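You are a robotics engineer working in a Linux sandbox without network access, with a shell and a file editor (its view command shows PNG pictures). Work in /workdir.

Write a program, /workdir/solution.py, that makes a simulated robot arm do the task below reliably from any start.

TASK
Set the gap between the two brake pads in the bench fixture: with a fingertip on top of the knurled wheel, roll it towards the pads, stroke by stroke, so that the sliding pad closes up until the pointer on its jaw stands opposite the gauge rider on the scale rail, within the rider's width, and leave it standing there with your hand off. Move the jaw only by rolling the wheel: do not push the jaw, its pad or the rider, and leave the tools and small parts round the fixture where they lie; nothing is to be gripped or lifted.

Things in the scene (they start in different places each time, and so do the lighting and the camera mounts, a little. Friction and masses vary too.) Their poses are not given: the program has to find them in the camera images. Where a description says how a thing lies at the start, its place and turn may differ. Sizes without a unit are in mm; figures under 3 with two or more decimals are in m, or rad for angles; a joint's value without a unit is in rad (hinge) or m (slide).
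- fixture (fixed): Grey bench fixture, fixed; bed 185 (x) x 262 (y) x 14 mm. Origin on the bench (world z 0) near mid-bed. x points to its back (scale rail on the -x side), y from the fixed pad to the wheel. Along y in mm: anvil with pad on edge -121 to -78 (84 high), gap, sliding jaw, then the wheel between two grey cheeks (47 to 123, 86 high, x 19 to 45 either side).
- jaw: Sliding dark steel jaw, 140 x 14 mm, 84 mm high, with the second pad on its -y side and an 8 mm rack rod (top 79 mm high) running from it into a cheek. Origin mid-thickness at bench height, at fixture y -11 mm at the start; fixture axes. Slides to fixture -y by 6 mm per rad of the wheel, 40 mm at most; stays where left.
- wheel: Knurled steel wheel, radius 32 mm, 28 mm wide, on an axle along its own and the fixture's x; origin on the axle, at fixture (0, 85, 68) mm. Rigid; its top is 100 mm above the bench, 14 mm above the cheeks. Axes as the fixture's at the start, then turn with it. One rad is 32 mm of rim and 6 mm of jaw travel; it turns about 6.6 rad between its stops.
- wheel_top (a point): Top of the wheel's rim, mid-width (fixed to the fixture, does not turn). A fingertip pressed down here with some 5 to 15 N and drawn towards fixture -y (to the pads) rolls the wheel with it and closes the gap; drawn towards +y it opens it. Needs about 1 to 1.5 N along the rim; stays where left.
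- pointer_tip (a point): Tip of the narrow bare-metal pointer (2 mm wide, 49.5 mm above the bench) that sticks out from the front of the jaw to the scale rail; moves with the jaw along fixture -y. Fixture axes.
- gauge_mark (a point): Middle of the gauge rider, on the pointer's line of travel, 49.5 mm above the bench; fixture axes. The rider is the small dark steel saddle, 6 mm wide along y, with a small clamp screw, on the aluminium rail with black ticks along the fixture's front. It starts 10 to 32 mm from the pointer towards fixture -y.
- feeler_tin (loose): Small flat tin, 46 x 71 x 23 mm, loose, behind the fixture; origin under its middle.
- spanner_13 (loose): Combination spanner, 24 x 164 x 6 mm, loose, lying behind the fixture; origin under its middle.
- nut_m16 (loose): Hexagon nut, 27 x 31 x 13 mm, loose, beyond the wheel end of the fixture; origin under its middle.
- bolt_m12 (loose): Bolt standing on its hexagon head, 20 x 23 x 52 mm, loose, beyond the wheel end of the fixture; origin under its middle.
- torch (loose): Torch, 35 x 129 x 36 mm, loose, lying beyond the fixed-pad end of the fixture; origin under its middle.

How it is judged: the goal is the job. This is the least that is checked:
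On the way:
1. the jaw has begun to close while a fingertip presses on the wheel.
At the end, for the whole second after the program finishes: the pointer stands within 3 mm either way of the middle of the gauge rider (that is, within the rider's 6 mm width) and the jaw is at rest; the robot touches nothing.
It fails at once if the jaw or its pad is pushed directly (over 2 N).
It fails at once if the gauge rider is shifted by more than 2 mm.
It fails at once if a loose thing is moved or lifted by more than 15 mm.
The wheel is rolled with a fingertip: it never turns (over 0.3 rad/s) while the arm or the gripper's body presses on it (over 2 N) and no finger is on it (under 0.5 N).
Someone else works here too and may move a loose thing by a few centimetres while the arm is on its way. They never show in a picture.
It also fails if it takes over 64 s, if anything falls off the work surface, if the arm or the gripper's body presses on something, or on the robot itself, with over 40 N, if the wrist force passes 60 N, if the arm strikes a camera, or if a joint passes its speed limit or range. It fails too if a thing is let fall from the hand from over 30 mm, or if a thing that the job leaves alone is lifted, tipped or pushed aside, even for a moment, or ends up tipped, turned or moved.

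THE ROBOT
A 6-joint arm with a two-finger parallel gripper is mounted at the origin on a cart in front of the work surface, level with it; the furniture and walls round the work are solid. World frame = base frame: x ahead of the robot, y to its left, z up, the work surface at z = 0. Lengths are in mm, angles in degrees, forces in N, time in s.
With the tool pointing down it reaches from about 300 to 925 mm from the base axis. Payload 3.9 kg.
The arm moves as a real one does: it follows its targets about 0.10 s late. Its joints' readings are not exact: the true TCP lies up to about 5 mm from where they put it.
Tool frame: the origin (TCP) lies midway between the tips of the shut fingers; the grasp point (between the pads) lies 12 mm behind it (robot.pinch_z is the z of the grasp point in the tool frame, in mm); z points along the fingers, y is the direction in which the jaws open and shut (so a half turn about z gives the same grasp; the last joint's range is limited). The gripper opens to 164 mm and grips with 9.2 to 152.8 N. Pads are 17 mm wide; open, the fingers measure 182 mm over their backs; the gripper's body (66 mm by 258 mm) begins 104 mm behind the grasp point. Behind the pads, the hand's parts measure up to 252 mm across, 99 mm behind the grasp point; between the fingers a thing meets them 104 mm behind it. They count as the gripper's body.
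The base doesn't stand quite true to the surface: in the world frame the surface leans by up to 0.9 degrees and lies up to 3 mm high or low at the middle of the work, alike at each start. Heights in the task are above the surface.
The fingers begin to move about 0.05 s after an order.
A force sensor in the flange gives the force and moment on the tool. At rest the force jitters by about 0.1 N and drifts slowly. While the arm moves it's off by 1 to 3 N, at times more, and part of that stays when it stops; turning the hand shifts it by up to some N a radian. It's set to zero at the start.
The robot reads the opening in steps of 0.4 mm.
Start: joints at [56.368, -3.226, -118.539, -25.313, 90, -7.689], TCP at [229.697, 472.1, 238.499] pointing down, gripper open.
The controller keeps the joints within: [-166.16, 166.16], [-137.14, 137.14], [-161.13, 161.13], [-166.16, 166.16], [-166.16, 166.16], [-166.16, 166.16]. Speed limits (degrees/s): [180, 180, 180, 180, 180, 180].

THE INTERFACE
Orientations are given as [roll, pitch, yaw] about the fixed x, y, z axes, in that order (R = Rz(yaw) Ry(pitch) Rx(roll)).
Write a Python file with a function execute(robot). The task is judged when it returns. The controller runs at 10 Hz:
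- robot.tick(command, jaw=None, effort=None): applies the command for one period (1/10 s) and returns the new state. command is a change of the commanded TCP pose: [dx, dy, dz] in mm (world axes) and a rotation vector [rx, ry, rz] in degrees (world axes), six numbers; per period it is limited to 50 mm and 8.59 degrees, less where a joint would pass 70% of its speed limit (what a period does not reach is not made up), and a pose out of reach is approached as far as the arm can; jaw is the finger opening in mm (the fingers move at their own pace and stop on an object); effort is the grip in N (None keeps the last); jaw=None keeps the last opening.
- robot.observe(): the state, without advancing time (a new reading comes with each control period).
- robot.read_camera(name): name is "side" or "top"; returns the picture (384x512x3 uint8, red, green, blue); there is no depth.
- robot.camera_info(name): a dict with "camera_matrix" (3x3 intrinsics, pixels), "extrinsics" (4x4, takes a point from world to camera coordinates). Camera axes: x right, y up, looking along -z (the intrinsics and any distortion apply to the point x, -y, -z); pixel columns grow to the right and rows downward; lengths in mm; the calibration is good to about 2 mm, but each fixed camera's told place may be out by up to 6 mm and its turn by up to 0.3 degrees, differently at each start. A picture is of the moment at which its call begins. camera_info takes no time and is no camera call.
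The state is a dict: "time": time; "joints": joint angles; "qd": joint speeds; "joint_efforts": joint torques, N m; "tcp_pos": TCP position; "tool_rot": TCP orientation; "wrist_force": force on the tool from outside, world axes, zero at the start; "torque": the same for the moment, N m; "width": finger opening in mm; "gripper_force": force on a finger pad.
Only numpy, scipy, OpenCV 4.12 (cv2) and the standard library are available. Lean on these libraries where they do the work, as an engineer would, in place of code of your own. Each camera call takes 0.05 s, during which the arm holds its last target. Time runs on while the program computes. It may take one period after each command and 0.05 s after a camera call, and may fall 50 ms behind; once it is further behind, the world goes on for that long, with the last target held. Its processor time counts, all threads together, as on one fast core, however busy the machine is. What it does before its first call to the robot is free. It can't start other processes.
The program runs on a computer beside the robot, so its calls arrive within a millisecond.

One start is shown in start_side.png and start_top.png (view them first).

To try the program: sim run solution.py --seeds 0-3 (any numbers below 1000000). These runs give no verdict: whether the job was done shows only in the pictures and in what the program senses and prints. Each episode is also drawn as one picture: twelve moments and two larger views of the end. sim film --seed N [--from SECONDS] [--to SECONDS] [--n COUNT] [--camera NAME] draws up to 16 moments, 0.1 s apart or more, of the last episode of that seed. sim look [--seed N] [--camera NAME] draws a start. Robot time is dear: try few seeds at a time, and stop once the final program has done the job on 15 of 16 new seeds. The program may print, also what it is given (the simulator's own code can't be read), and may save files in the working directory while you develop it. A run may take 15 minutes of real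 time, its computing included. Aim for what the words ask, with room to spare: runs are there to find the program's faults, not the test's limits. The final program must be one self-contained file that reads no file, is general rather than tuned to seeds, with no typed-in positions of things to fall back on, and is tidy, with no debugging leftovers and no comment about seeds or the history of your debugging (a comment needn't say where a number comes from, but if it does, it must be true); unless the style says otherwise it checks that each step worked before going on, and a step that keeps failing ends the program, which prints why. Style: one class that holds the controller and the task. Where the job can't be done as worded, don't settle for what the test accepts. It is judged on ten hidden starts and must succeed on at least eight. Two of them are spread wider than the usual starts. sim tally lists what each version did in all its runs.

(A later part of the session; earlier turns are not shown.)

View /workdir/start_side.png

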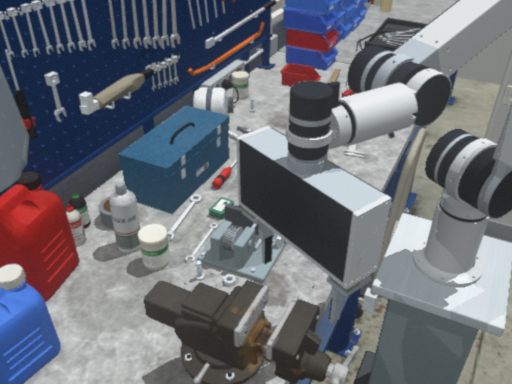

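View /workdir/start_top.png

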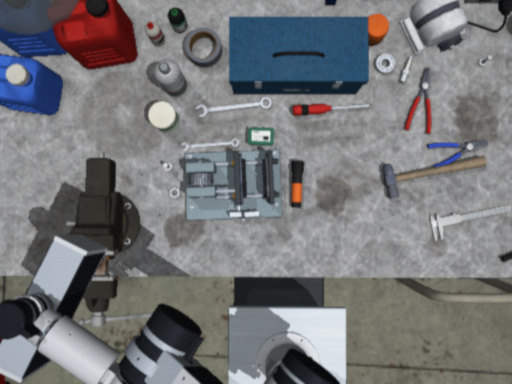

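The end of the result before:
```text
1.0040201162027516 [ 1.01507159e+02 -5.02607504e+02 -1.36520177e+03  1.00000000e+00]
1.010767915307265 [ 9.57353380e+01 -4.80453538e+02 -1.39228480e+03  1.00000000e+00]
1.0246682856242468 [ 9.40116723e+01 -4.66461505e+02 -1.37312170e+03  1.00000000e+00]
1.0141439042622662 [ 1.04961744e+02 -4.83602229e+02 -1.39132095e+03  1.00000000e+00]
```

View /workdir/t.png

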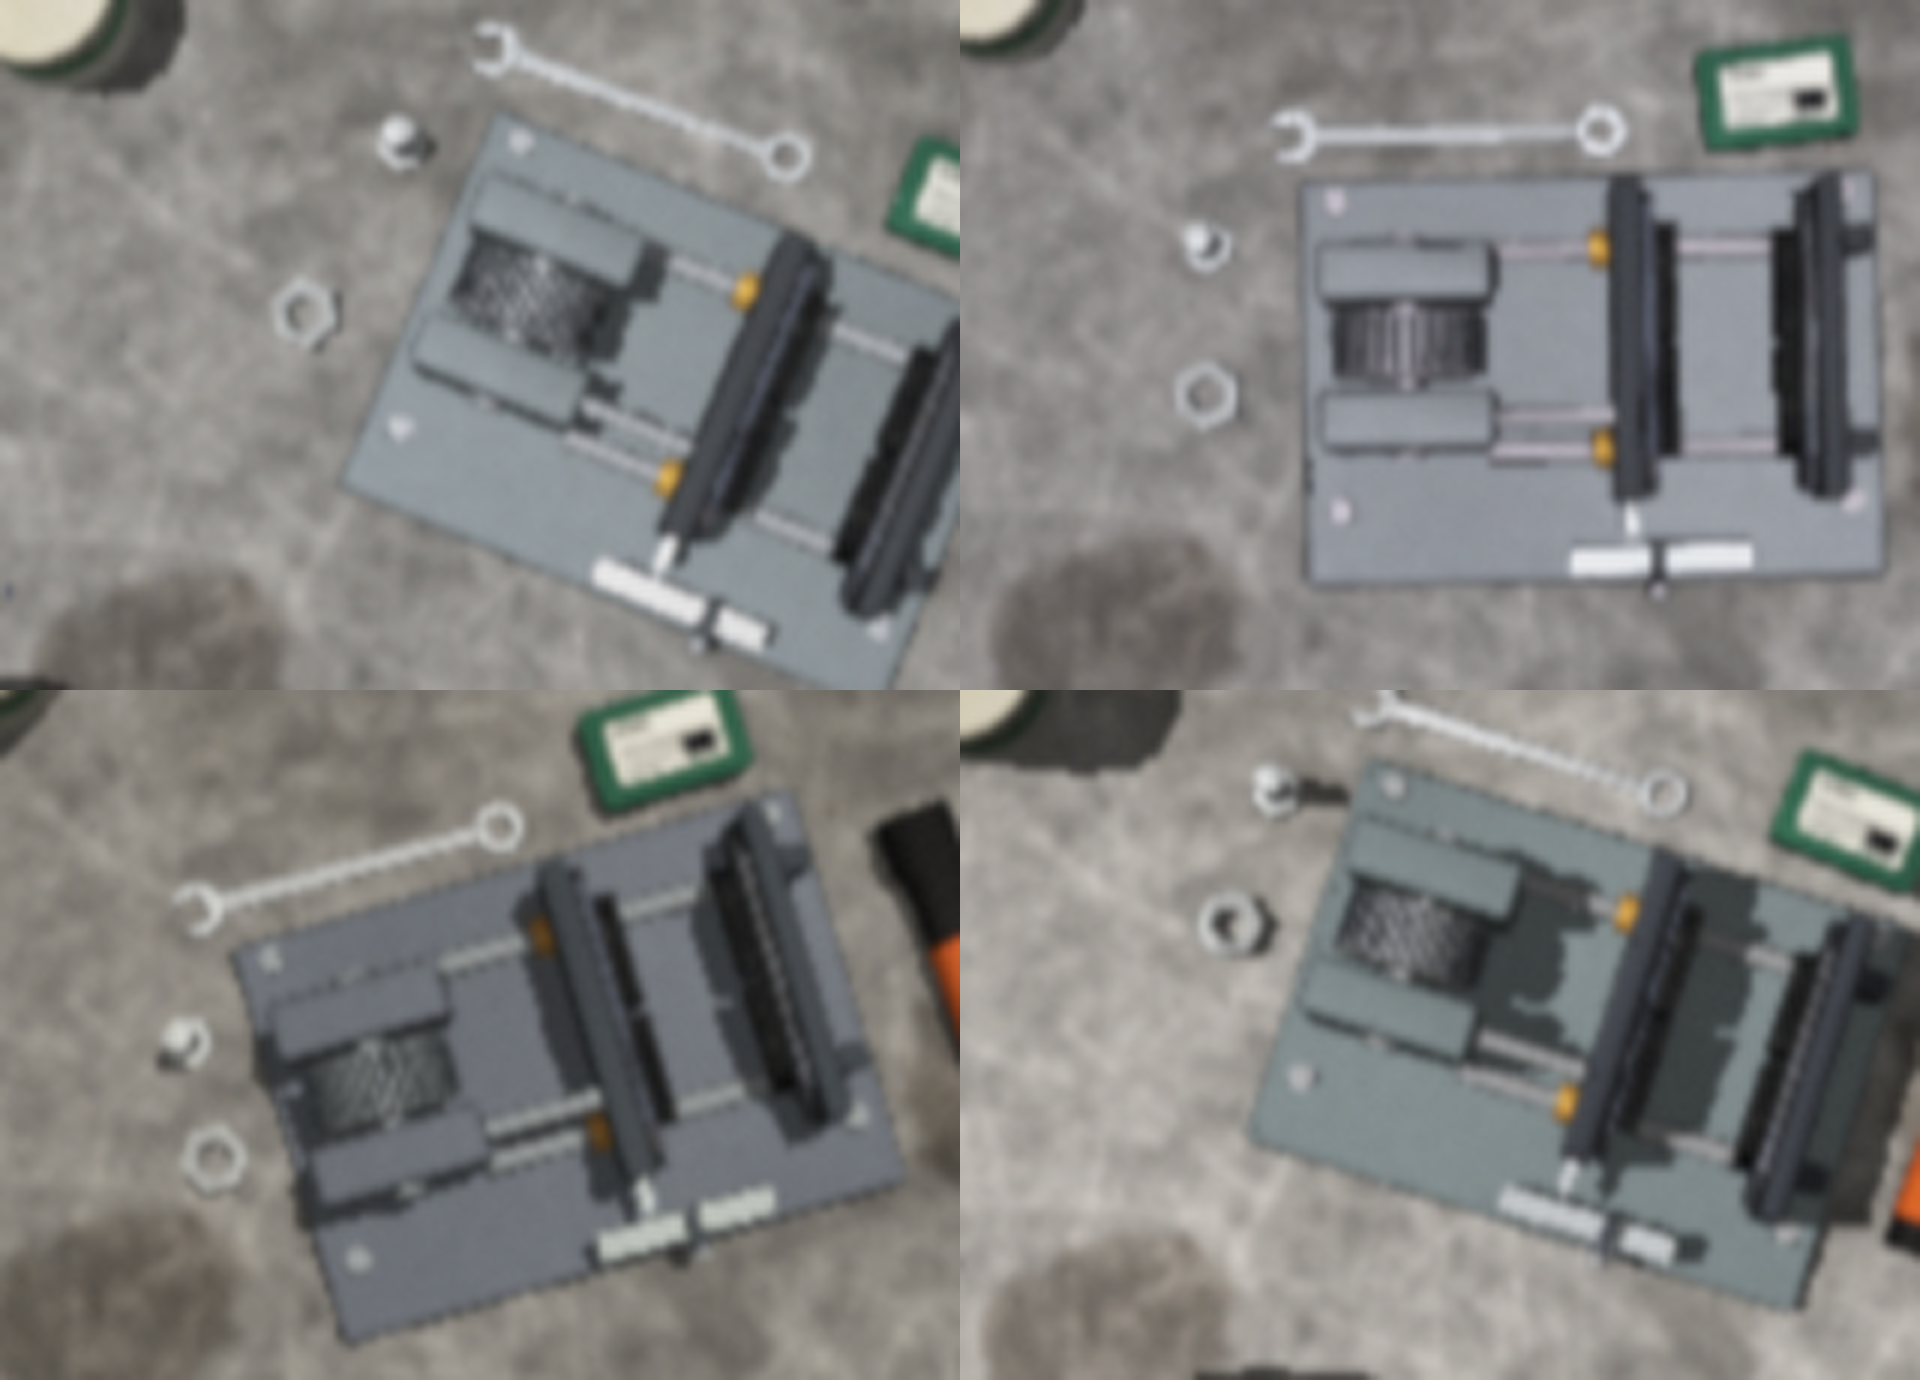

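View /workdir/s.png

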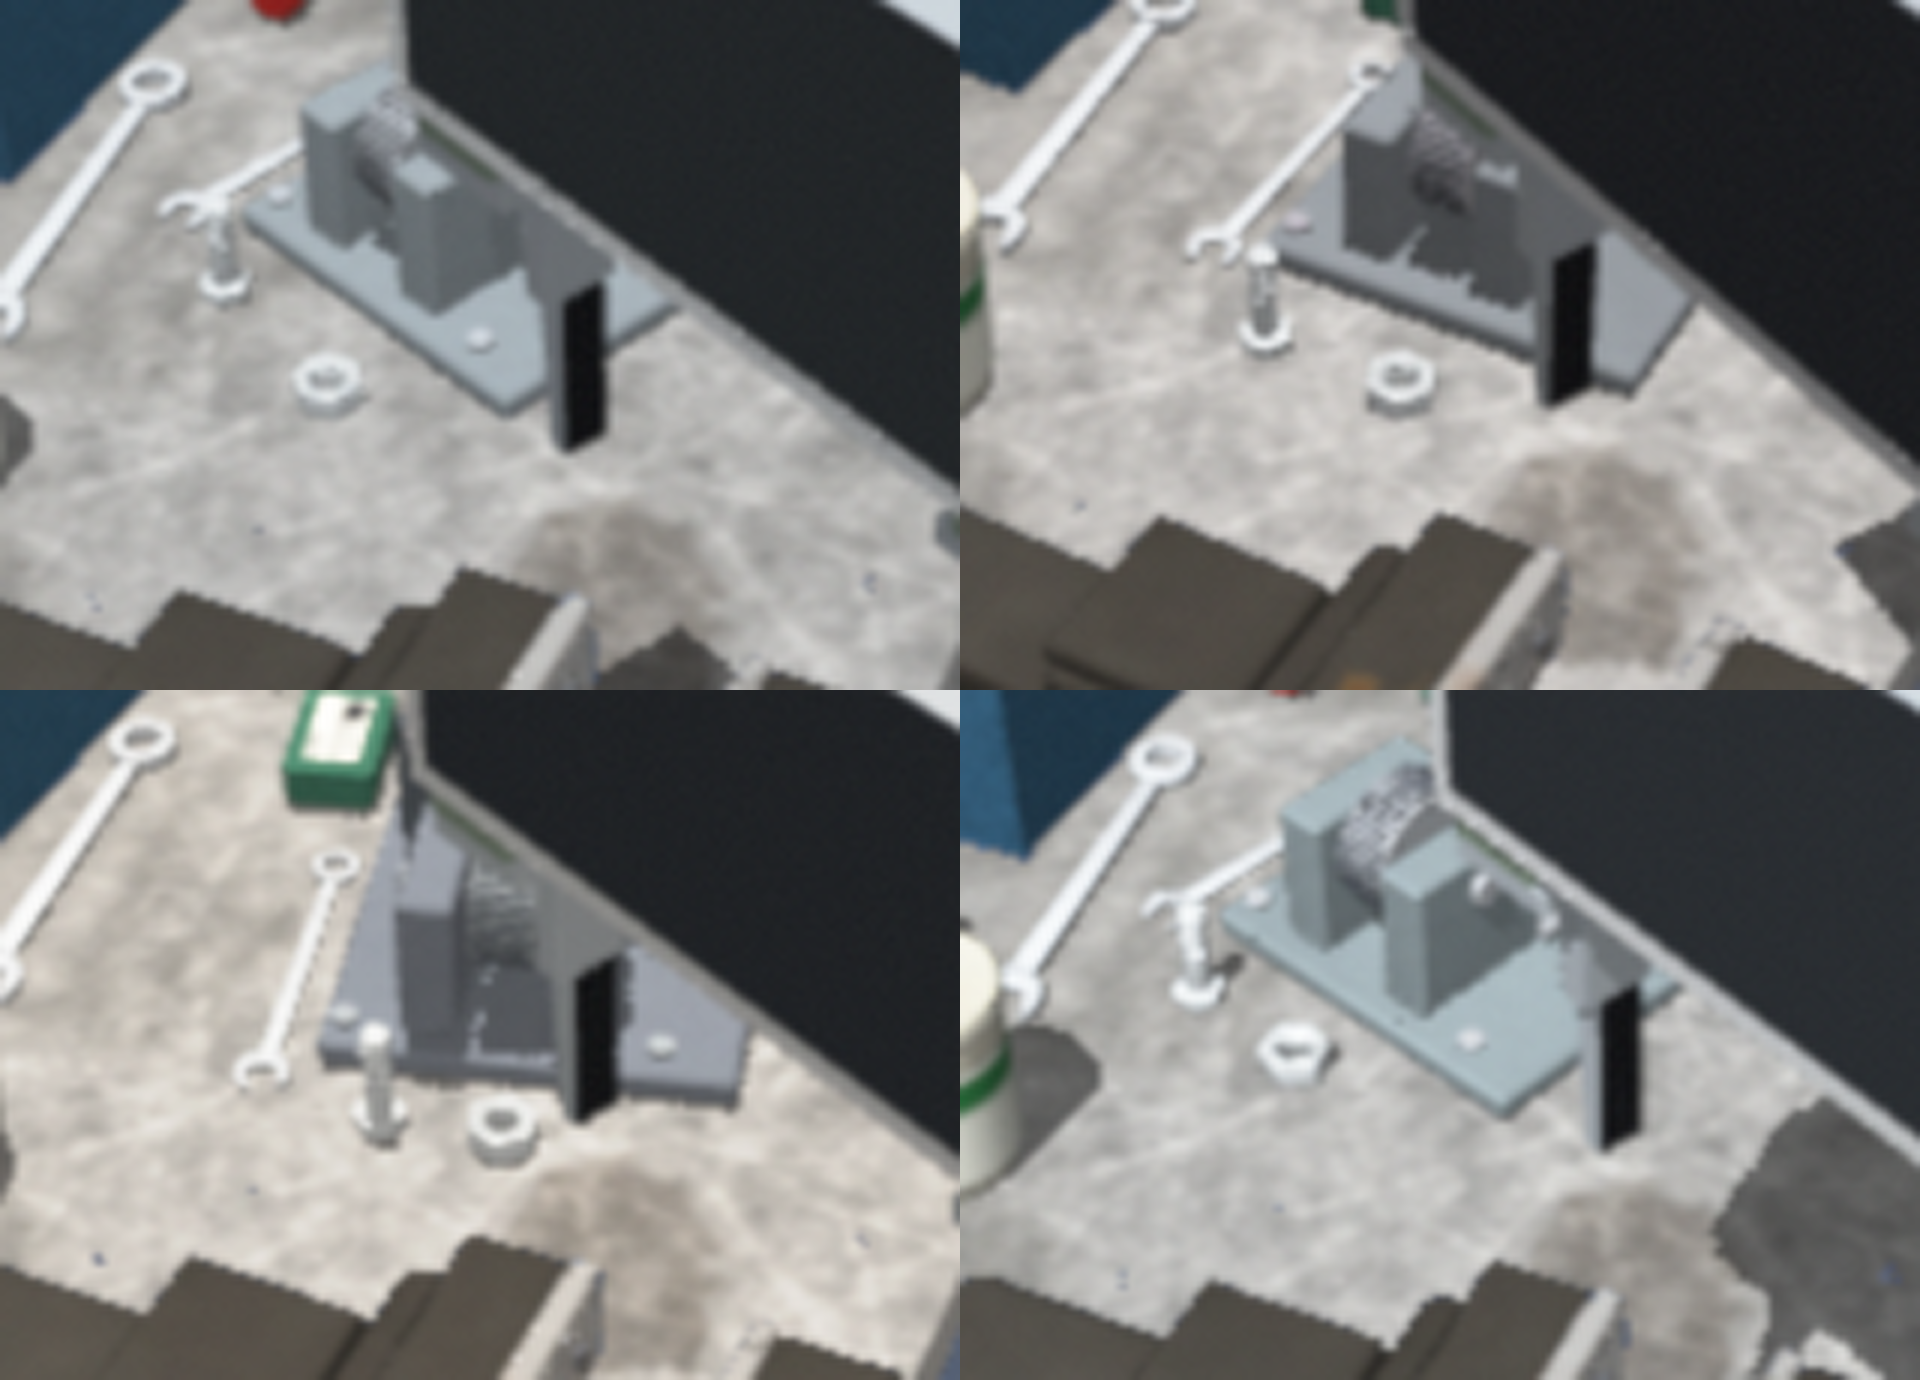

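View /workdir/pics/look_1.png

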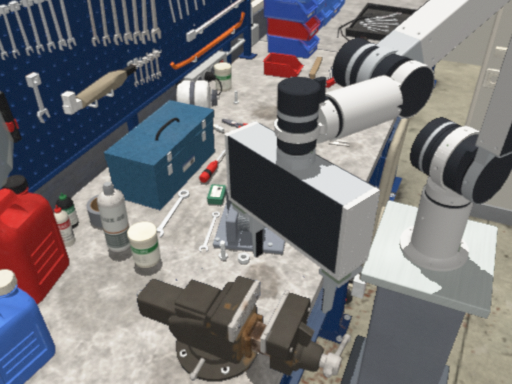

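```bash
cd /workdir; cat > g.py <<'E'
import numpy as np,cv2,glob
fs=sorted(glob.glob('data/s*.npz'))
def back(d,u,v,z,c='top'):
    K,E=d[c+'_K'],d[c+'_E'];R=E[:3,:3];C=-R.T@E[:3,3]
    r=R.T@np.array([(u-K[0,2])/K[0,0],-(v-K[1,2])/K[1,1],-1]);return C+r*(z-C[2])/r[2]
def proj(d,P,c='top'):
    K,E=d[c+'_K'],d[c+'_E'];q=P@E[:3,:3].T+E[:3,3]
    return np.stack([K[0,2]+K[0,0]*q[...,0]/-q[...,2],K[1,2]+K[1,1]*q[...,1]/q[...,2]],-1)
def px(X,Y): return 160+((X%960)+.5)/6-.5,125+((Y%690)+.5)/6-.5
bolts=[[(520,141),(400,427),(878,629)],[(1336,202),(1341,511),(1852,499)],[(270,958),(357,1258),(858,1114)],[(1393,783),(1300,1077),(1786,1232)]]
wheel=[(531,297),(1407,343),(381,1079),(1415,934)]
out=[]
for f,b,w in zip(fs,bolts,wheel):
    d=np.load(f);B=np.array([back(d,*px(*p),17) for p in b]);W=back(d,*px(*w),98)
    E=d['top_E'];print('cam',-E[:3,:3].T@E[:3,3]);E=d['side_E'];print('side',-E[:3,:3].T@E[:3,3])
    ey=B[1]-B[2];ey/=np.linalg.norm(ey);ex=np.array([ey[1],-ey[0],0]);R=np.stack([ex,ey,[0,0,1]],1)
    o=(B[0]+B[2])/2;o[2]=0
    print(o,np.degrees(np.arctan2(ex[1],ex[0])),((B-o)@R).round(1).tolist(),((W-o)@R).round(1))
    row=[]
    for z in (14,49.5,84):
        xs,ys=np.meshgrid(np.arange(100,-130,-.4),np.arange(145,-145,-.4),indexing='ij')
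        P=np.stack([xs,ys,xs*0+z],-1)@R.T+o
        im=cv2.remap(d['top'].mean(0).astype(np.uint8),proj(d,P).astype(np.float32),None,cv2.INTER_CUBIC)[...,::-1].copy()
        for y in range(-140,141,20):
            for x in range(-120,100,20): cv2.circle(im,(round((145-y)/.4),round((100-x)/.4)),3 if x==0 or y==0 else 1,(0,0,255),-1)
        row.append(im)
    out.append(np.hstack(row))
cv2.imwrite('a.png',np.vstack(out[:2]));cv2.imwrite('b.png',np.vstack(out[2:]))
E
python3 g.py
```

View /workdir/a.png

```text
cam [ 399.02351882  121.93484985 1397.35678893]
side [  14.11642524 1052.40250565  860.02989265]
[498.68224173  43.11967029   0.        ] -22.729429808446643 [[69.5, 115.6, 17.0], [-69.5, 114.7, 17.0], [-69.5, -115.6, 17.0]] [-0.8 80.8 98. ]
cam [ 400.18315165  103.53223238 1416.89532268]
side [  13.62318616 1050.06906213  875.04270365]
[492.24097417  58.17021133   0.        ] 0.634062518877139 [[69.9, 114.8, 17.0], [-69.9, 115.4, 17.0], [-69.9, -114.8, 17.0]] [-0.4 81.9 98. ]
cam [ 398.83133664  111.18995291 1393.00326434]
side [  31.53263957 1057.67963488  883.29445542]
[480.72678511  84.78975997   0.        ] 14.91592161541631 [[69.2, 115.8, 17.0], [-69.2, 115.0, 17.0], [-69.2, -115.8, 17.0]] [-0.5 81.1 98. ]
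cam [ 384.89691395  104.02011678 1421.86365296]
side [  36.64647878 1052.56721381  878.48042369]
[512.27674832  60.55115715   0.        ] -19.368508655272567 [[70.4, 115.9, 17.0], [-70.4, 114.8, 17.0], [-70.4, -115.9, 17.0]] [-0.7 80.2 98. ]
```

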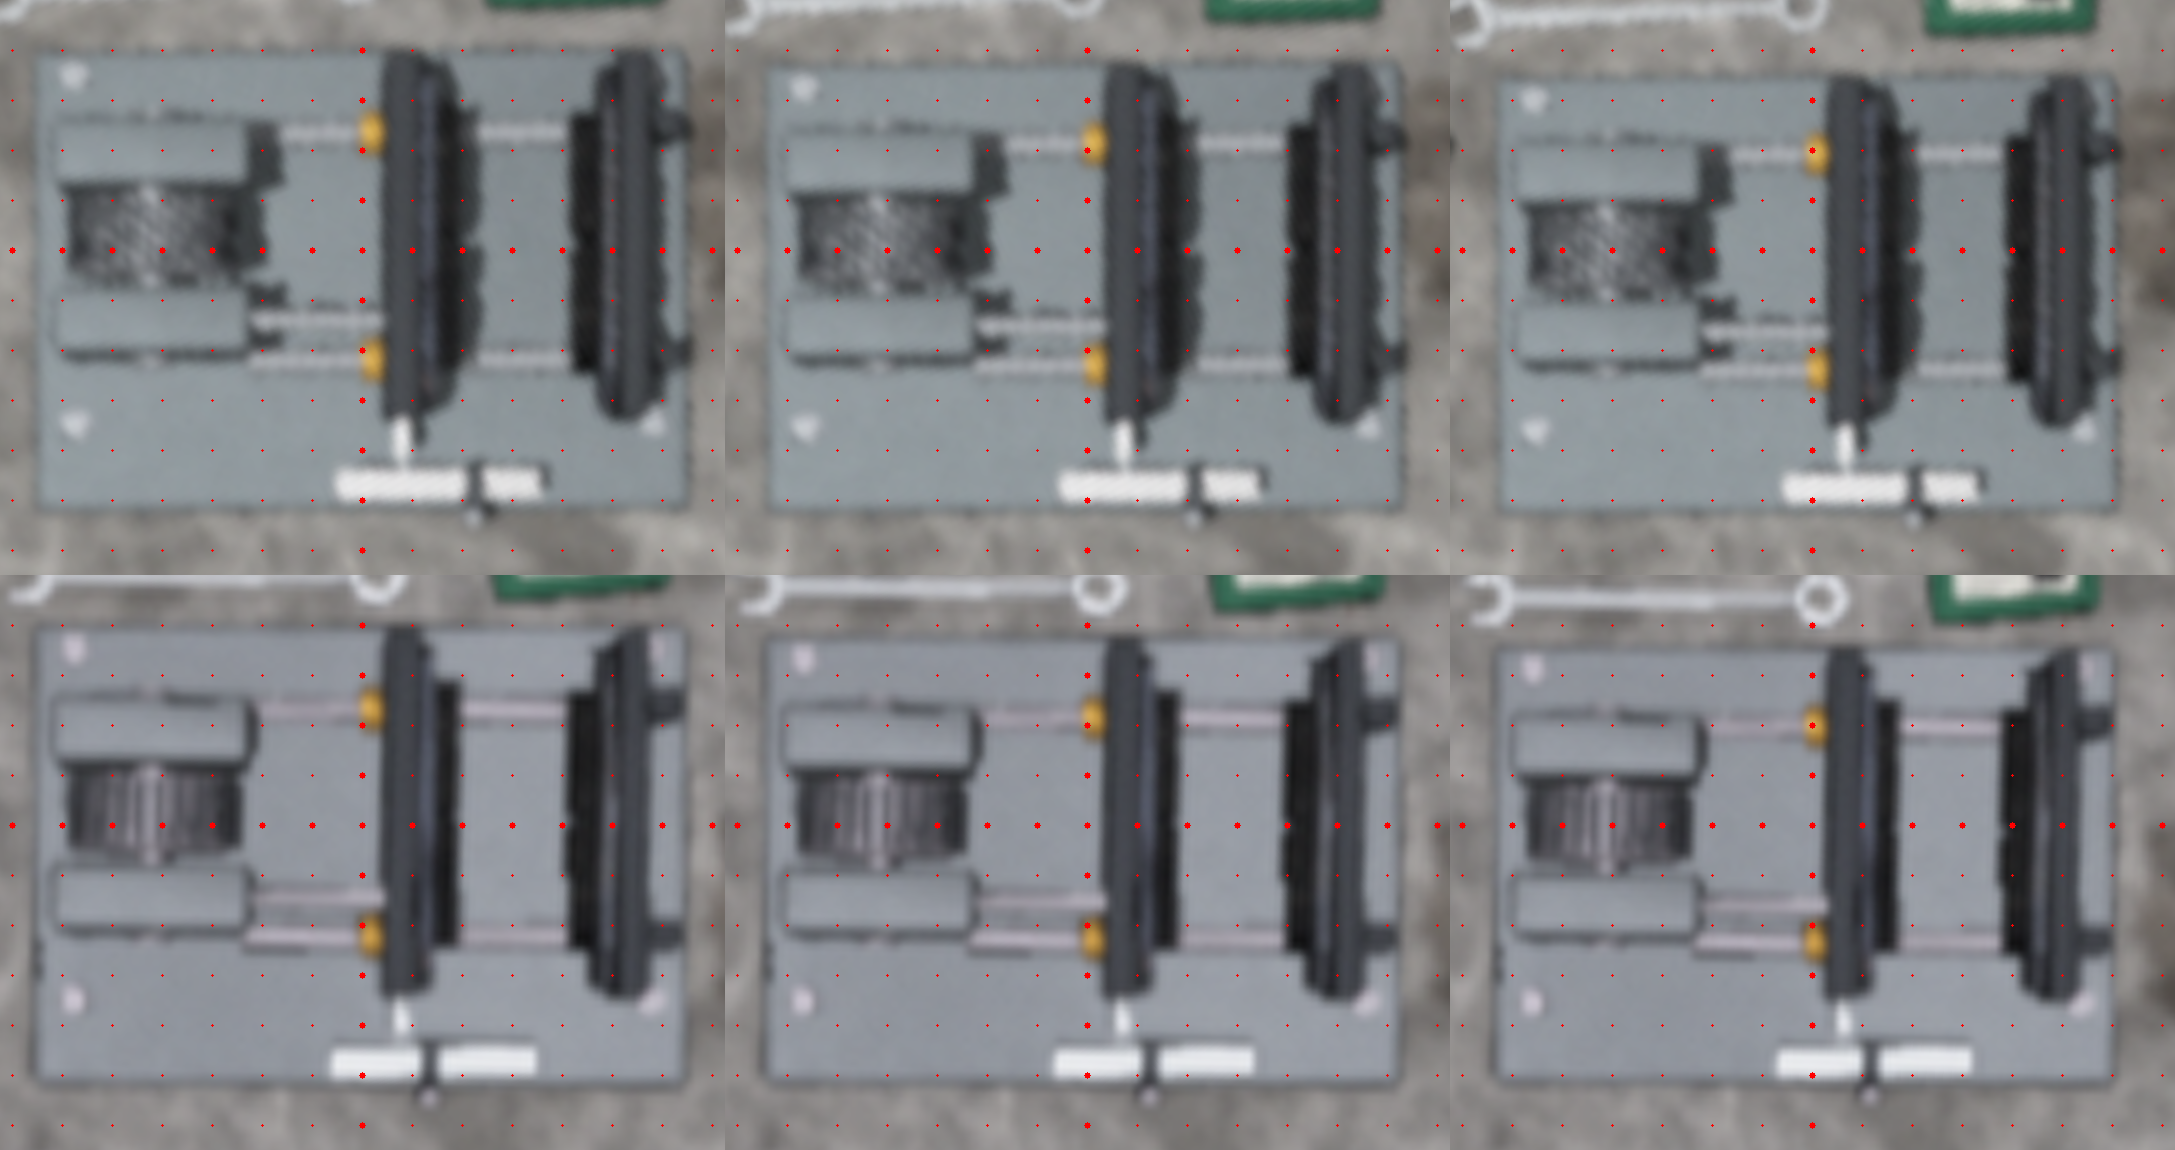

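```bash
cd /workdir; cat > r.py <<'E'
import numpy as np,cv2,glob
np.set_printoptions(linewidth=250)
fs=sorted(glob.glob('data/s*.npz'))
d=np.load(fs[1]);t=d['top'].mean((0,3))
print(t[203:226,259:295].round().astype(int))
print(t[160:200,265:282].round().astype(int))
o=[]
for f,(u,v) in zip(fs,[(272,222),(275,214),(272,214),(266,212)]):
    d=np.load(f);o.append(cv2.resize(d['top'].mean(0).astype(np.uint8)[v-16:v+16,u-24:u+24],None,fx=18,fy=18,interpolation=0))
cv2.imwrite('a.png',np.vstack([np.hstack(o[:2]),np.hstack(o[2:])])[...,::-1])
E
python3 r.py
```

View /workdir/a.png

```text
[[150 150 150 151 152 151 147 134 123  95  65  71  73  70  62  59  83 115 149 158 160 158 159 159 158 160 161 160 160 161 161 160 157 158 159 162]
 [152 152 154 154 155 156 156 151 143 112  71  71  74  70  63  56  74 108 147 159 158 159 158 158 159 161 161 160 160 161 161 159 158 158 159 161]
 [153 154 154 154 155 156 157 156 148 117  72  70  74  70  62  52  68 106 147 158 158 158 159 158 158 159 160 159 160 160 161 160 158 158 158 160]
 [153 153 154 156 156 156 158 157 150 118  72  69  73  70  64  58  75 114 148 158 158 158 159 159 159 159 160 160 161 161 160 159 157 157 157 158]
 [152 154 154 154 155 155 156 155 149 120  77  72  80  77  78  85 104 132 153 158 158 160 160 160 161 160 160 160 160 160 159 158 158 157 157 158]
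 [152 153 154 154 153 155 155 156 154 135 100  95 122 117 116 127 138 151 157 158 158 160 160 161 160 161 160 160 161 159 159 158 158 158 159 158]
 [152 152 153 153 153 153 155 156 158 151 132 130 175 164 153 154 157 159 160 159 160 160 161 161 162 161 161 162 161 160 159 159 159 158 159 159]
 [152 154 154 153 152 153 154 156 159 158 148 155 205 195 168 161 160 160 162 160 161 161 161 161 162 161 162 161 161 160 159 159 159 159 159 159]
 [154 154 153 153 154 152 154 154 157 157 150 161 216 215 178 160 159 160 160 160 160 160 160 160 160 160 161 161 161 161 160 161 161 160 160 160]
 [154 154 155 154 153 154 156 155 156 156 150 160 218 222 182 160 159 158 158 159 159 160 159 159 160 160 161 160 161 160 161 160 160 161 161 160]
 [155 156 154 154 154 155 154 155 155 155 152 160 202 207 175 155 151 151 151 152 153 153 153 152 154 154 154 155 154 153 154 154 157 160 161 162]
 [154 154 153 149 149 151 152 151 151 151 152 158 178 177 160 138 126 125 127 131 134 137 141 142 143 143 144 145 145 144 143 144 150 157 161 160]
 [153 154 150 144 143 146 147 148 148 148 152 159 172 172 162 138 103  94 109 134 143 151 167 173 175 178 179 181 180 176 176 177 176 160 158 160]
 [153 152 155 174 181 182 183 184 184 185 186 190 195 196 198 180 119  92 130 183 197 203 214 220 221 224 224 225 224 221 222 223 215 169 157 160]
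 [153 152 170 215 226 226 226 226 226 226 227 227 227 228 228 210 132  94 148 213 228 229 231 231 231 231 232 232 232 231 231 232 224 173 156 159]
 [152 155 179 227 234 233 234 234 234 234 233 233 232 232 231 216 131  92 150 218 230 231 230 230 230 230 229 229 229 228 228 229 221 172 156 159]
 [152 156 180 225 231 230 231 231 231 230 230 229 227 221 216 198 119  86 140 202 215 212 209 208 206 206 204 205 204 202 200 200 193 162 153 155]
 [144 146 165 199 204 201 201 204 204 202 198 195 191 181 171 156  94  71 110 161 172 163 161 157 155 153 153 152 150 149 144 143 141 138 137 136]
 [126 128 133 146 147 142 138 142 143 141 139 136 133 128 124 105  77  76  92 116 122 122 121 120 119 118 122 120 118 116 117 118 118 118 116 114]
 [119 118 120 123 124 124 122 121 118 116 115 112 111 111 107  86 102 125 113 102 106 108 111 113 114 115 118 118 114 114 118 122 122 119 116 114]
 [130 131 128 128 130 136 138 137 131 127 126 125 125 123 114  99 130 153 132 111 111 115 118 119 120 122 123 119 114 113 118 123 127 125 124 123]
 [135 133 131 127 131 136 143 144 138 135 134 133 132 129 120 110 128 140 127 113 117 119 121 121 122 125 123 121 116 114 118 125 130 132 131 132]
 [137 133 128 126 127 134 142 143 141 139 138 137 135 131 124 118 118 119 118 116 119 119 120 120 122 125 125 121 116 115 121 128 131 134 135 137]]
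[[151 144 115  70  65  69  71  69  68  90 115 141 149 151 154 156 158]
 [148 141 113  70  65  69  72  69  67  86  95 114 121 123 134 151 156]
 [137 128 104  66  65  70  72  68  65  80  76  69  70  75 108 144 154]
 [120 111  91  62  65  70  72  68  65  79  68  45  37  52  94 136 147]
 [125 116  92  62  64  69  73  69  65  79  66  40  33  47  93 137 147]
 [148 139 110  69  64  69  72  68  62  80  68  42  31  51 106 158 171]
 [155 148 122  73  64  71  72  68  63  78  70  46  36  50 107 160 174]
 [136 131 114  73  66  71  72  69  63  79  71  48  37  49  90 132 145]
 [117 110  98  65  63  70  72  69  63  79  72  52  40  48  88 127 137]
 [122 113 102  65  64  71  72  68  64  82  72  50  38  52  98 141 152]
 [140 134 121  72  63  70  73  69  64  83  75  48  37  51 101 145 157]
 [150 150 135  78  64  70  73  70  65  86  81  50  36  48  95 145 158]
 [153 153 137  81  62  69  72  69  66  86  82  52  35  43  88 144 158]
 [153 153 138  79  63  71  72  68  68  87  84  51  33  42  86 144 156]
 [154 154 138  78  63  69  73  70  68  88  84  50  34  42  86 142 155]
 [155 153 137  78  64  71  72  70  70  88  81  50  35  43  87 142 155]
 [154 154 137  77  62  70  71  70  70  88  81  50  36  44  90 142 156]
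 [156 153 138  77  62  71  73  70  71  90  82  51  37  45  88 142 157]
 [155 154 137  77  61  71  72  70  71  91  83  52  36  44  90 142 157]
 [156 154 138  79  61  71  73  70  71  90  84  51  35  43  89 144 158]
 [155 154 138  82  62  70  73  71  71  90  84  50  30  44  92 144 158]
 [153 153 138  85  65  71  74  71  71  88  84  50  30  48 100 147 158]
 [153 154 140  85  64  71  73  70  69  85  86  53  33  46  94 144 157]
 [153 153 141  87  62  71  74  70  69  80  83  53  34  38  81 141 156]
 [154 154 141  85  62  71  74  71  67  75  80  52  34  38  77 140 158]
 [155 155 140  85  62  71  75  71  67  71  76  50  33  38  77 140 157]
 [155 154 140  86  62  71  75  71  65  69  71  45  33  36  77 140 156]
 [154 154 139  85  64  73  74  70  64  66  65  43  30  33  74 141 157]
 [153 152 137  86  64  71  75  71  64  62  62  39  30  32  75 139 157]
 [153 151 138  86  64  72  74  71  63  63  61  39  28  31  74 140 158]
 [153 152 138  86  64  72  74  69  59  62  62  39  29  31  75 141 158]
 [153 151 139  96  67  73  74  67  52  59  62  40  30  32  74 139 159]
 [155 153 147 117  79  73  74  66  50  59  66  43  30  32  69 132 156]
 [168 168 166 146  94  74  75  67  50  59  70  46  30  33  62 120 152]
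 [169 168 166 151  96  76  74  66  48  59  73  49  32  32  59 117 151]
 [141 139 132 115  81  76  74  66  48  59  76  50  33  32  60 116 151]
 [116 112 103  79  65  75  76  67  50  59  76  53  34  32  59 115 150]
 [102 108 101  74  63  73  75  66  56  64  78  54  35  33  57 111 145]
 [111 123 120  86  66  73  73  68  58  66  78  54  36  33  58 113 148]
 [132 140 137 104  71  73  74  68  59  65  77  54  36  34  60 118 155]]
```

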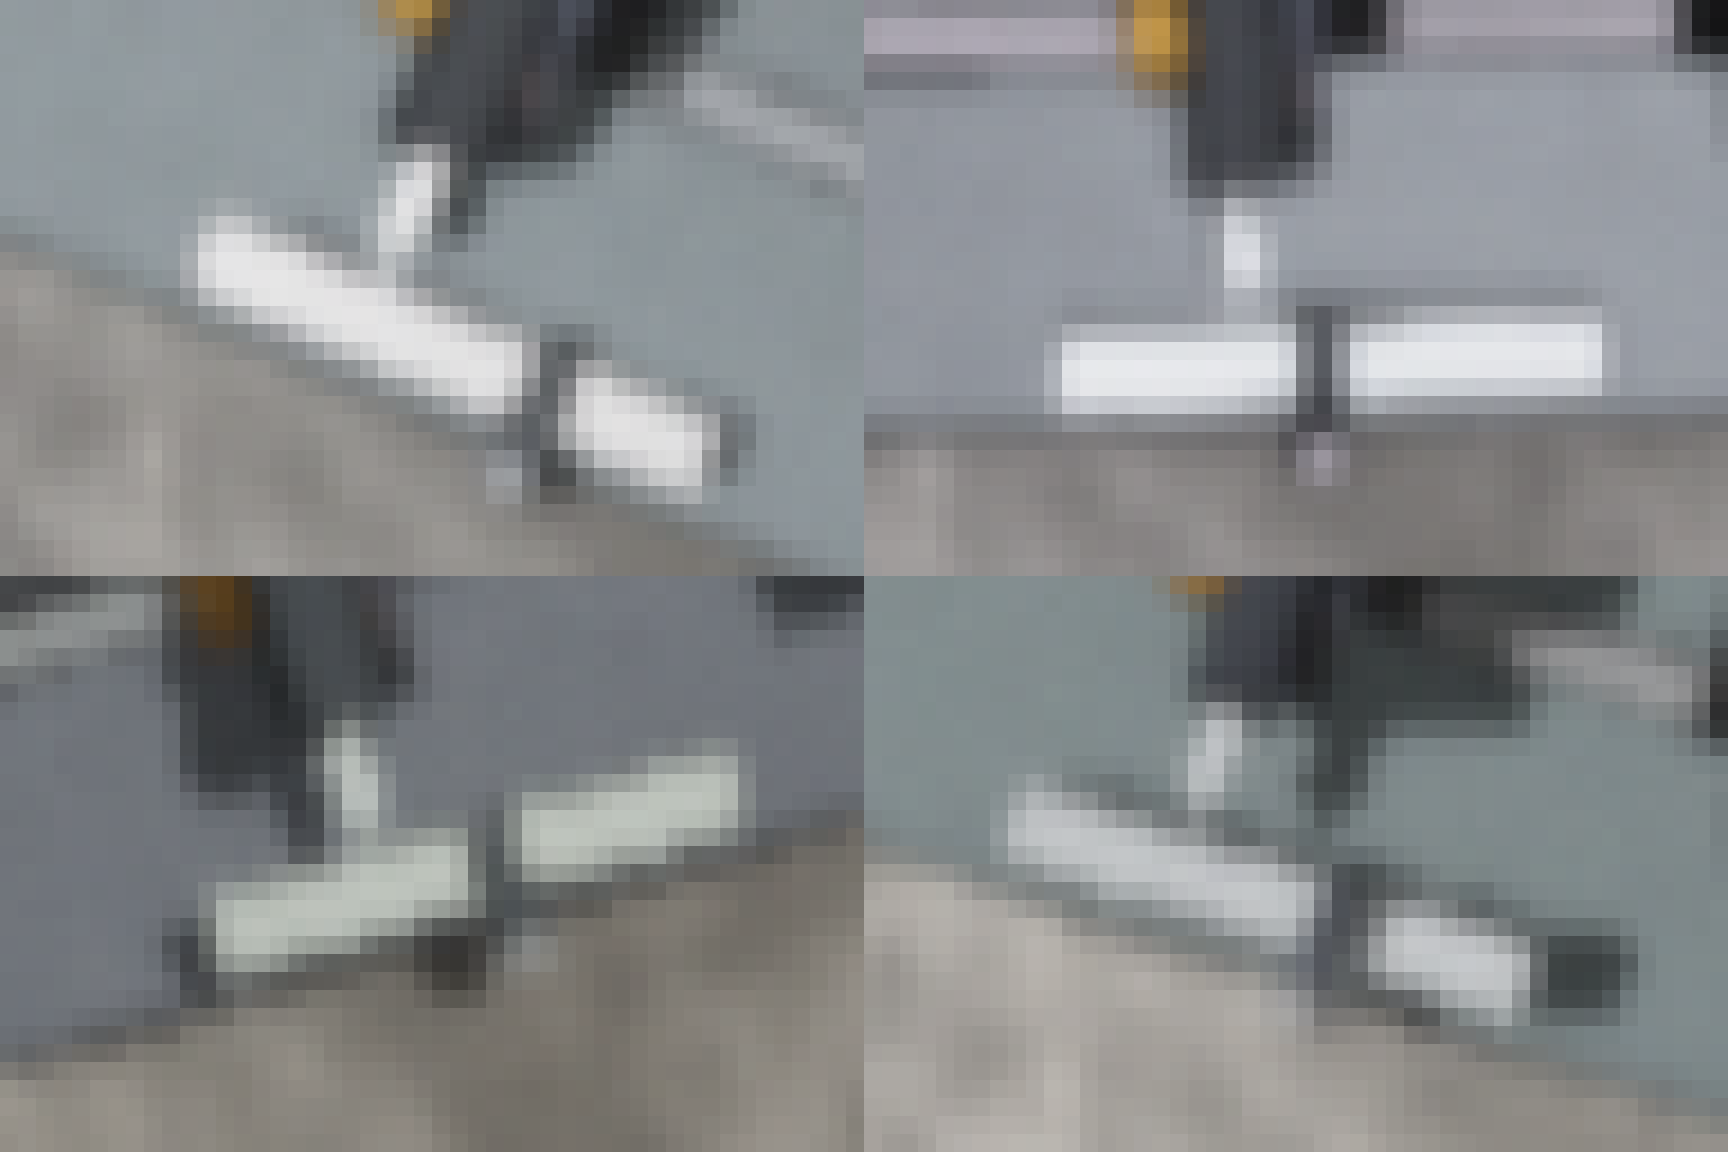

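```bash
cd /workdir; cat > solution.py <<'E'
"""Roll the fixture's wheel with a fingertip until the jaw's pointer stands at the gauge rider.

Lengths are in mm, forces in N. "Local" points are in the fixture's frame.
"""
import cv2
import numpy as np
from scipy.ndimage import gaussian_filter1d, map_coordinates
from scipy.spatial.transform import Rotation

WHEEL_TOP = np.array([0.0, 85.0, 100.0])
WHEEL_RADIUS = 32.0
JAW_PER_RIM = 6.0 / 32.0
JAW_START = -11.0
SCALE_HEIGHT = 49.5

# The fixture seen from above, lowest part first: x from, x to, y from, y to, height, grey.
FIXTURE_FACES = [
    (-104, 81, -127, 135, 14, 145),                                     # bed
    *[(x - 4, x + 4, y - 4, y + 4, 17, 190)
      for x in (-70, 70) for y in (-112, 119)],                         # bed screws
    *[(x - 4, x + 4, -94, 47, 28, 180) for x in (-45, 45)],             # guide rods
    (-99, -88, -65, 15, 47, 225),                                       # scale rail
    (-84, -70, -13.5, -8.5, 49.5, 215),                                 # pointer
    *[(x - 5, x + 5, -121, -108, 50, 70) for x in (-45, 45)],           # anvil ribs
    (-50, 50, -33, -24, 70, 35), (-65, 65, -24, -18, 70, 65),           # sliding pad
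    (-50, 50, -88, -78, 70, 35), (-65, 65, -94, -88, 70, 65),           # fixed pad
    (-36, -28, -4, 47, 77, 180),                                        # rack rod
    (-70, 70, -18, -4, 84, 70), (-70, 70, -108, -94, 84, 70),           # jaw, anvil
    (-19, 19, 52, 118, 78, 85), (-14, 14, 70, 100, 98, 115),            # wheel
    (-45, -19, 47, 123, 86, 145), (19, 45, 47, 123, 86, 145),           # cheeks
]


class Failure(Exception):
    """A step that cannot be completed."""


class GapSetter:
    """Finds the fixture, drives the arm and sets the gap."""

    def __init__(self, robot):
        self.robot = robot
        info = robot.camera_info("top")
        self.intrinsics = np.array(info["camera_matrix"])
        self.extrinsics = np.array(info["extrinsics"])
        self.origin = np.zeros(3)
        self.yaw = 0.0

    # ------------------------------------------------------------------ vision

    @property
    def axes(self):
        return Rotation.from_euler("z", self.yaw).as_matrix()

    def to_world(self, local):
        return np.asarray(local) @ self.axes.T + self.origin

    def to_local(self, world):
        return (np.asarray(world) - self.origin) @ self.axes

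    def project(self, world):
        """Pixel (column, row) of world points in the top camera."""
        p = world @ self.extrinsics[:3, :3].T + self.extrinsics[:3, 3]
        p = (p * [1, -1, -1]) @ self.intrinsics.T
        return p[..., :2] / p[..., 2:]

    def picture(self, frames=3):
        """Grey top view, averaged against sensor noise."""
        shots = [self.robot.read_camera("top") for _ in range(frames)]
        return np.mean(shots, axis=(0, 3), dtype=np.float32)

    @staticmethod
    def grid(xs, ys, z):
        """Points of a level plane: rows follow xs, columns follow ys."""
        x, y = np.meshgrid(xs, ys, indexing="ij")
        return np.stack([x, y, np.full(x.shape, z)], axis=-1)

    def sample(self, image, world):
        pixels = self.project(world).astype(np.float32)
        return cv2.remap(image, pixels, None, cv2.INTER_CUBIC, borderMode=cv2.BORDER_REPLICATE)

    @staticmethod
    def draw_fixture(to_pixels, shape):
        """The fixture's model and its outline mask, drawn through a local-to-pixel mapping."""
        fine = 4
        canvas = np.full((shape[0] * fine, shape[1] * fine), 140, np.uint8)
        mask = np.zeros_like(canvas)
        for x0, x1, y0, y1, z, grey in FIXTURE_FACES:
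            corners = to_pixels(np.array([[x0, y0, z], [x1, y0, z], [x1, y1, z], [x0, y1, z]], float))
            corners = np.round(((corners + 0.5) * fine - 0.5) * 16).astype(np.int32)
            cv2.fillConvexPoly(canvas, corners, grey, shift=4)
            cv2.fillConvexPoly(mask, corners, 1, shift=4)
        return [cv2.resize(a, shape[::-1], interpolation=cv2.INTER_AREA) for a in (canvas, mask)]

    @staticmethod
    def detail(image, sigma):
        """The picture without its slow changes of brightness."""
        image = image.astype(np.float32)
        return cv2.GaussianBlur(image, (0, 0), 0.7) - cv2.GaussianBlur(image, (0, 0), sigma)

    def search_fixture(self, image):
        """Coarse pose: match the model at every turn over the part of the bench within reach."""
        cell, half = 5.0, 32
        xs, ys = np.arange(150, 950, cell), np.arange(-550, 550, cell)
        smooth = cv2.GaussianBlur(image, (0, 0), 0.8)
        plan = self.detail(self.sample(smooth, self.grid(xs, ys, 65.0)), 5)
        size = 2 * half + 1
        model, _ = self.draw_fixture(lambda p: p[:, 1::-1] / cell + half, (size, size))
        model = self.detail(model, 5)
        best = -1.0
        for degrees in range(-180, 180, 5):
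            turn = cv2.getRotationMatrix2D((half, half), degrees, 1.0)
            scores = cv2.matchTemplate(plan, cv2.warpAffine(model, turn, (size, size)), cv2.TM_CCOEFF_NORMED)
            _, score, _, (column, row) = cv2.minMaxLoc(scores)
            if score > best:
                best, self.yaw = score, np.radians(degrees)
                self.origin = np.array([xs[row + half], ys[column + half], 0.0])

    def refine_fixture(self, image):
        """Fine pose: align the model, drawn in perspective, with the picture. Returns the correlation."""
        cell, half, z = 2.0, 80, 65.0
        steps = np.arange(-half, half + 1) * cell
        stop = (cv2.TERM_CRITERIA_COUNT | cv2.TERM_CRITERIA_EPS, 40, 1e-5)
        for _ in range(3):
            model, mask = self.draw_fixture(lambda p: self.project(self.to_world(p)), image.shape)
            plane = self.to_world(self.grid(steps, steps, z))
            seen, model = (self.detail(self.sample(a.astype(np.float32), plane), 5) for a in (image, model))
            mask = cv2.erode(self.sample(mask, plane), np.ones((3, 3), np.uint8))
            try:
                score, warp = cv2.findTransformECC(model, seen, np.eye(2, 3, dtype=np.float32),
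                                                   cv2.MOTION_EUCLIDEAN, stop, mask, 3)
            except cv2.error:
                return 0.0
            dy, dx = (warp @ [half, half, 1] - half) * cell
            self.origin = self.to_world([dx, dy, 0.0])
            self.yaw -= np.arctan2(warp[1, 0], warp[0, 0])
        return score
E
cat > off.py <<'E'
import numpy as np,cv2,glob,time,sys
from solution import *
class Fake:
    def __init__(s,d): s.d=d;s.i=0
    def camera_info(s,c): return dict(camera_matrix=s.d[c+'_K'],extrinsics=s.d[c+'_E'])
    def read_camera(s,c): s.i+=1;return s.d[c][s.i%len(s.d[c])]
    def observe(s): return dict(tcp_pos=np.zeros(3),tool_rot=np.zeros(3),wrist_force=np.zeros(3),time=0)
if __name__=='__main__':
  out=[]
  for f in sorted(glob.glob('data/s*.npz')):
    g=GapSetter(Fake(dict(np.load(f))));im=g.picture();t=time.process_time()
    g.search_fixture(im);print(g.origin,np.degrees(g.yaw),time.process_time()-t)
    s=g.refine_fixture(im);print('  ',s,g.origin,np.degrees(g.yaw),time.process_time()-t)
    m,_=g.draw_fixture(lambda p:g.project(g.to_world(p)),im.shape)
    P=g.to_world(g.grid(np.arange(100,-130,-.5),np.arange(145,-145,-.5),49.5))
    a,b=g.sample(im,P),g.sample(m.astype(np.float32),P)
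    out.append(np.hstack([np.dstack([a]*3),np.dstack([b]*3),np.dstack([a,a,b])]))
  cv2.imwrite('a.png',np.vstack(out).clip(0,255).astype(np.uint8))
E
python3 off.py
```

View /workdir/a.png

```text
[495.  40.   0.] -25.0 0.07805903400000003
   0.6930453195830998 [497.21602511  40.62361095   0.        ] -22.981098047264 0.19464413700000005
[495.  60.   0.] 0.0 0.07735268499999992
   0.7953854050425435 [491.93475366  57.71315899   0.        ] 0.2285081174839289 0.22389551799999996
[480.  90.   0.] 14.999999999999998 0.06706151300000007
   0.5485875431657907 [480.86877365  84.38421449   0.        ] 15.405635433240189 0.15657819299999987
[510.  55.   0.] -20.0 0.07467667500000008
   0.6317050901871414 [509.98778815  58.65599812   0.        ] -19.72968334161494 0.1653223920000002
```

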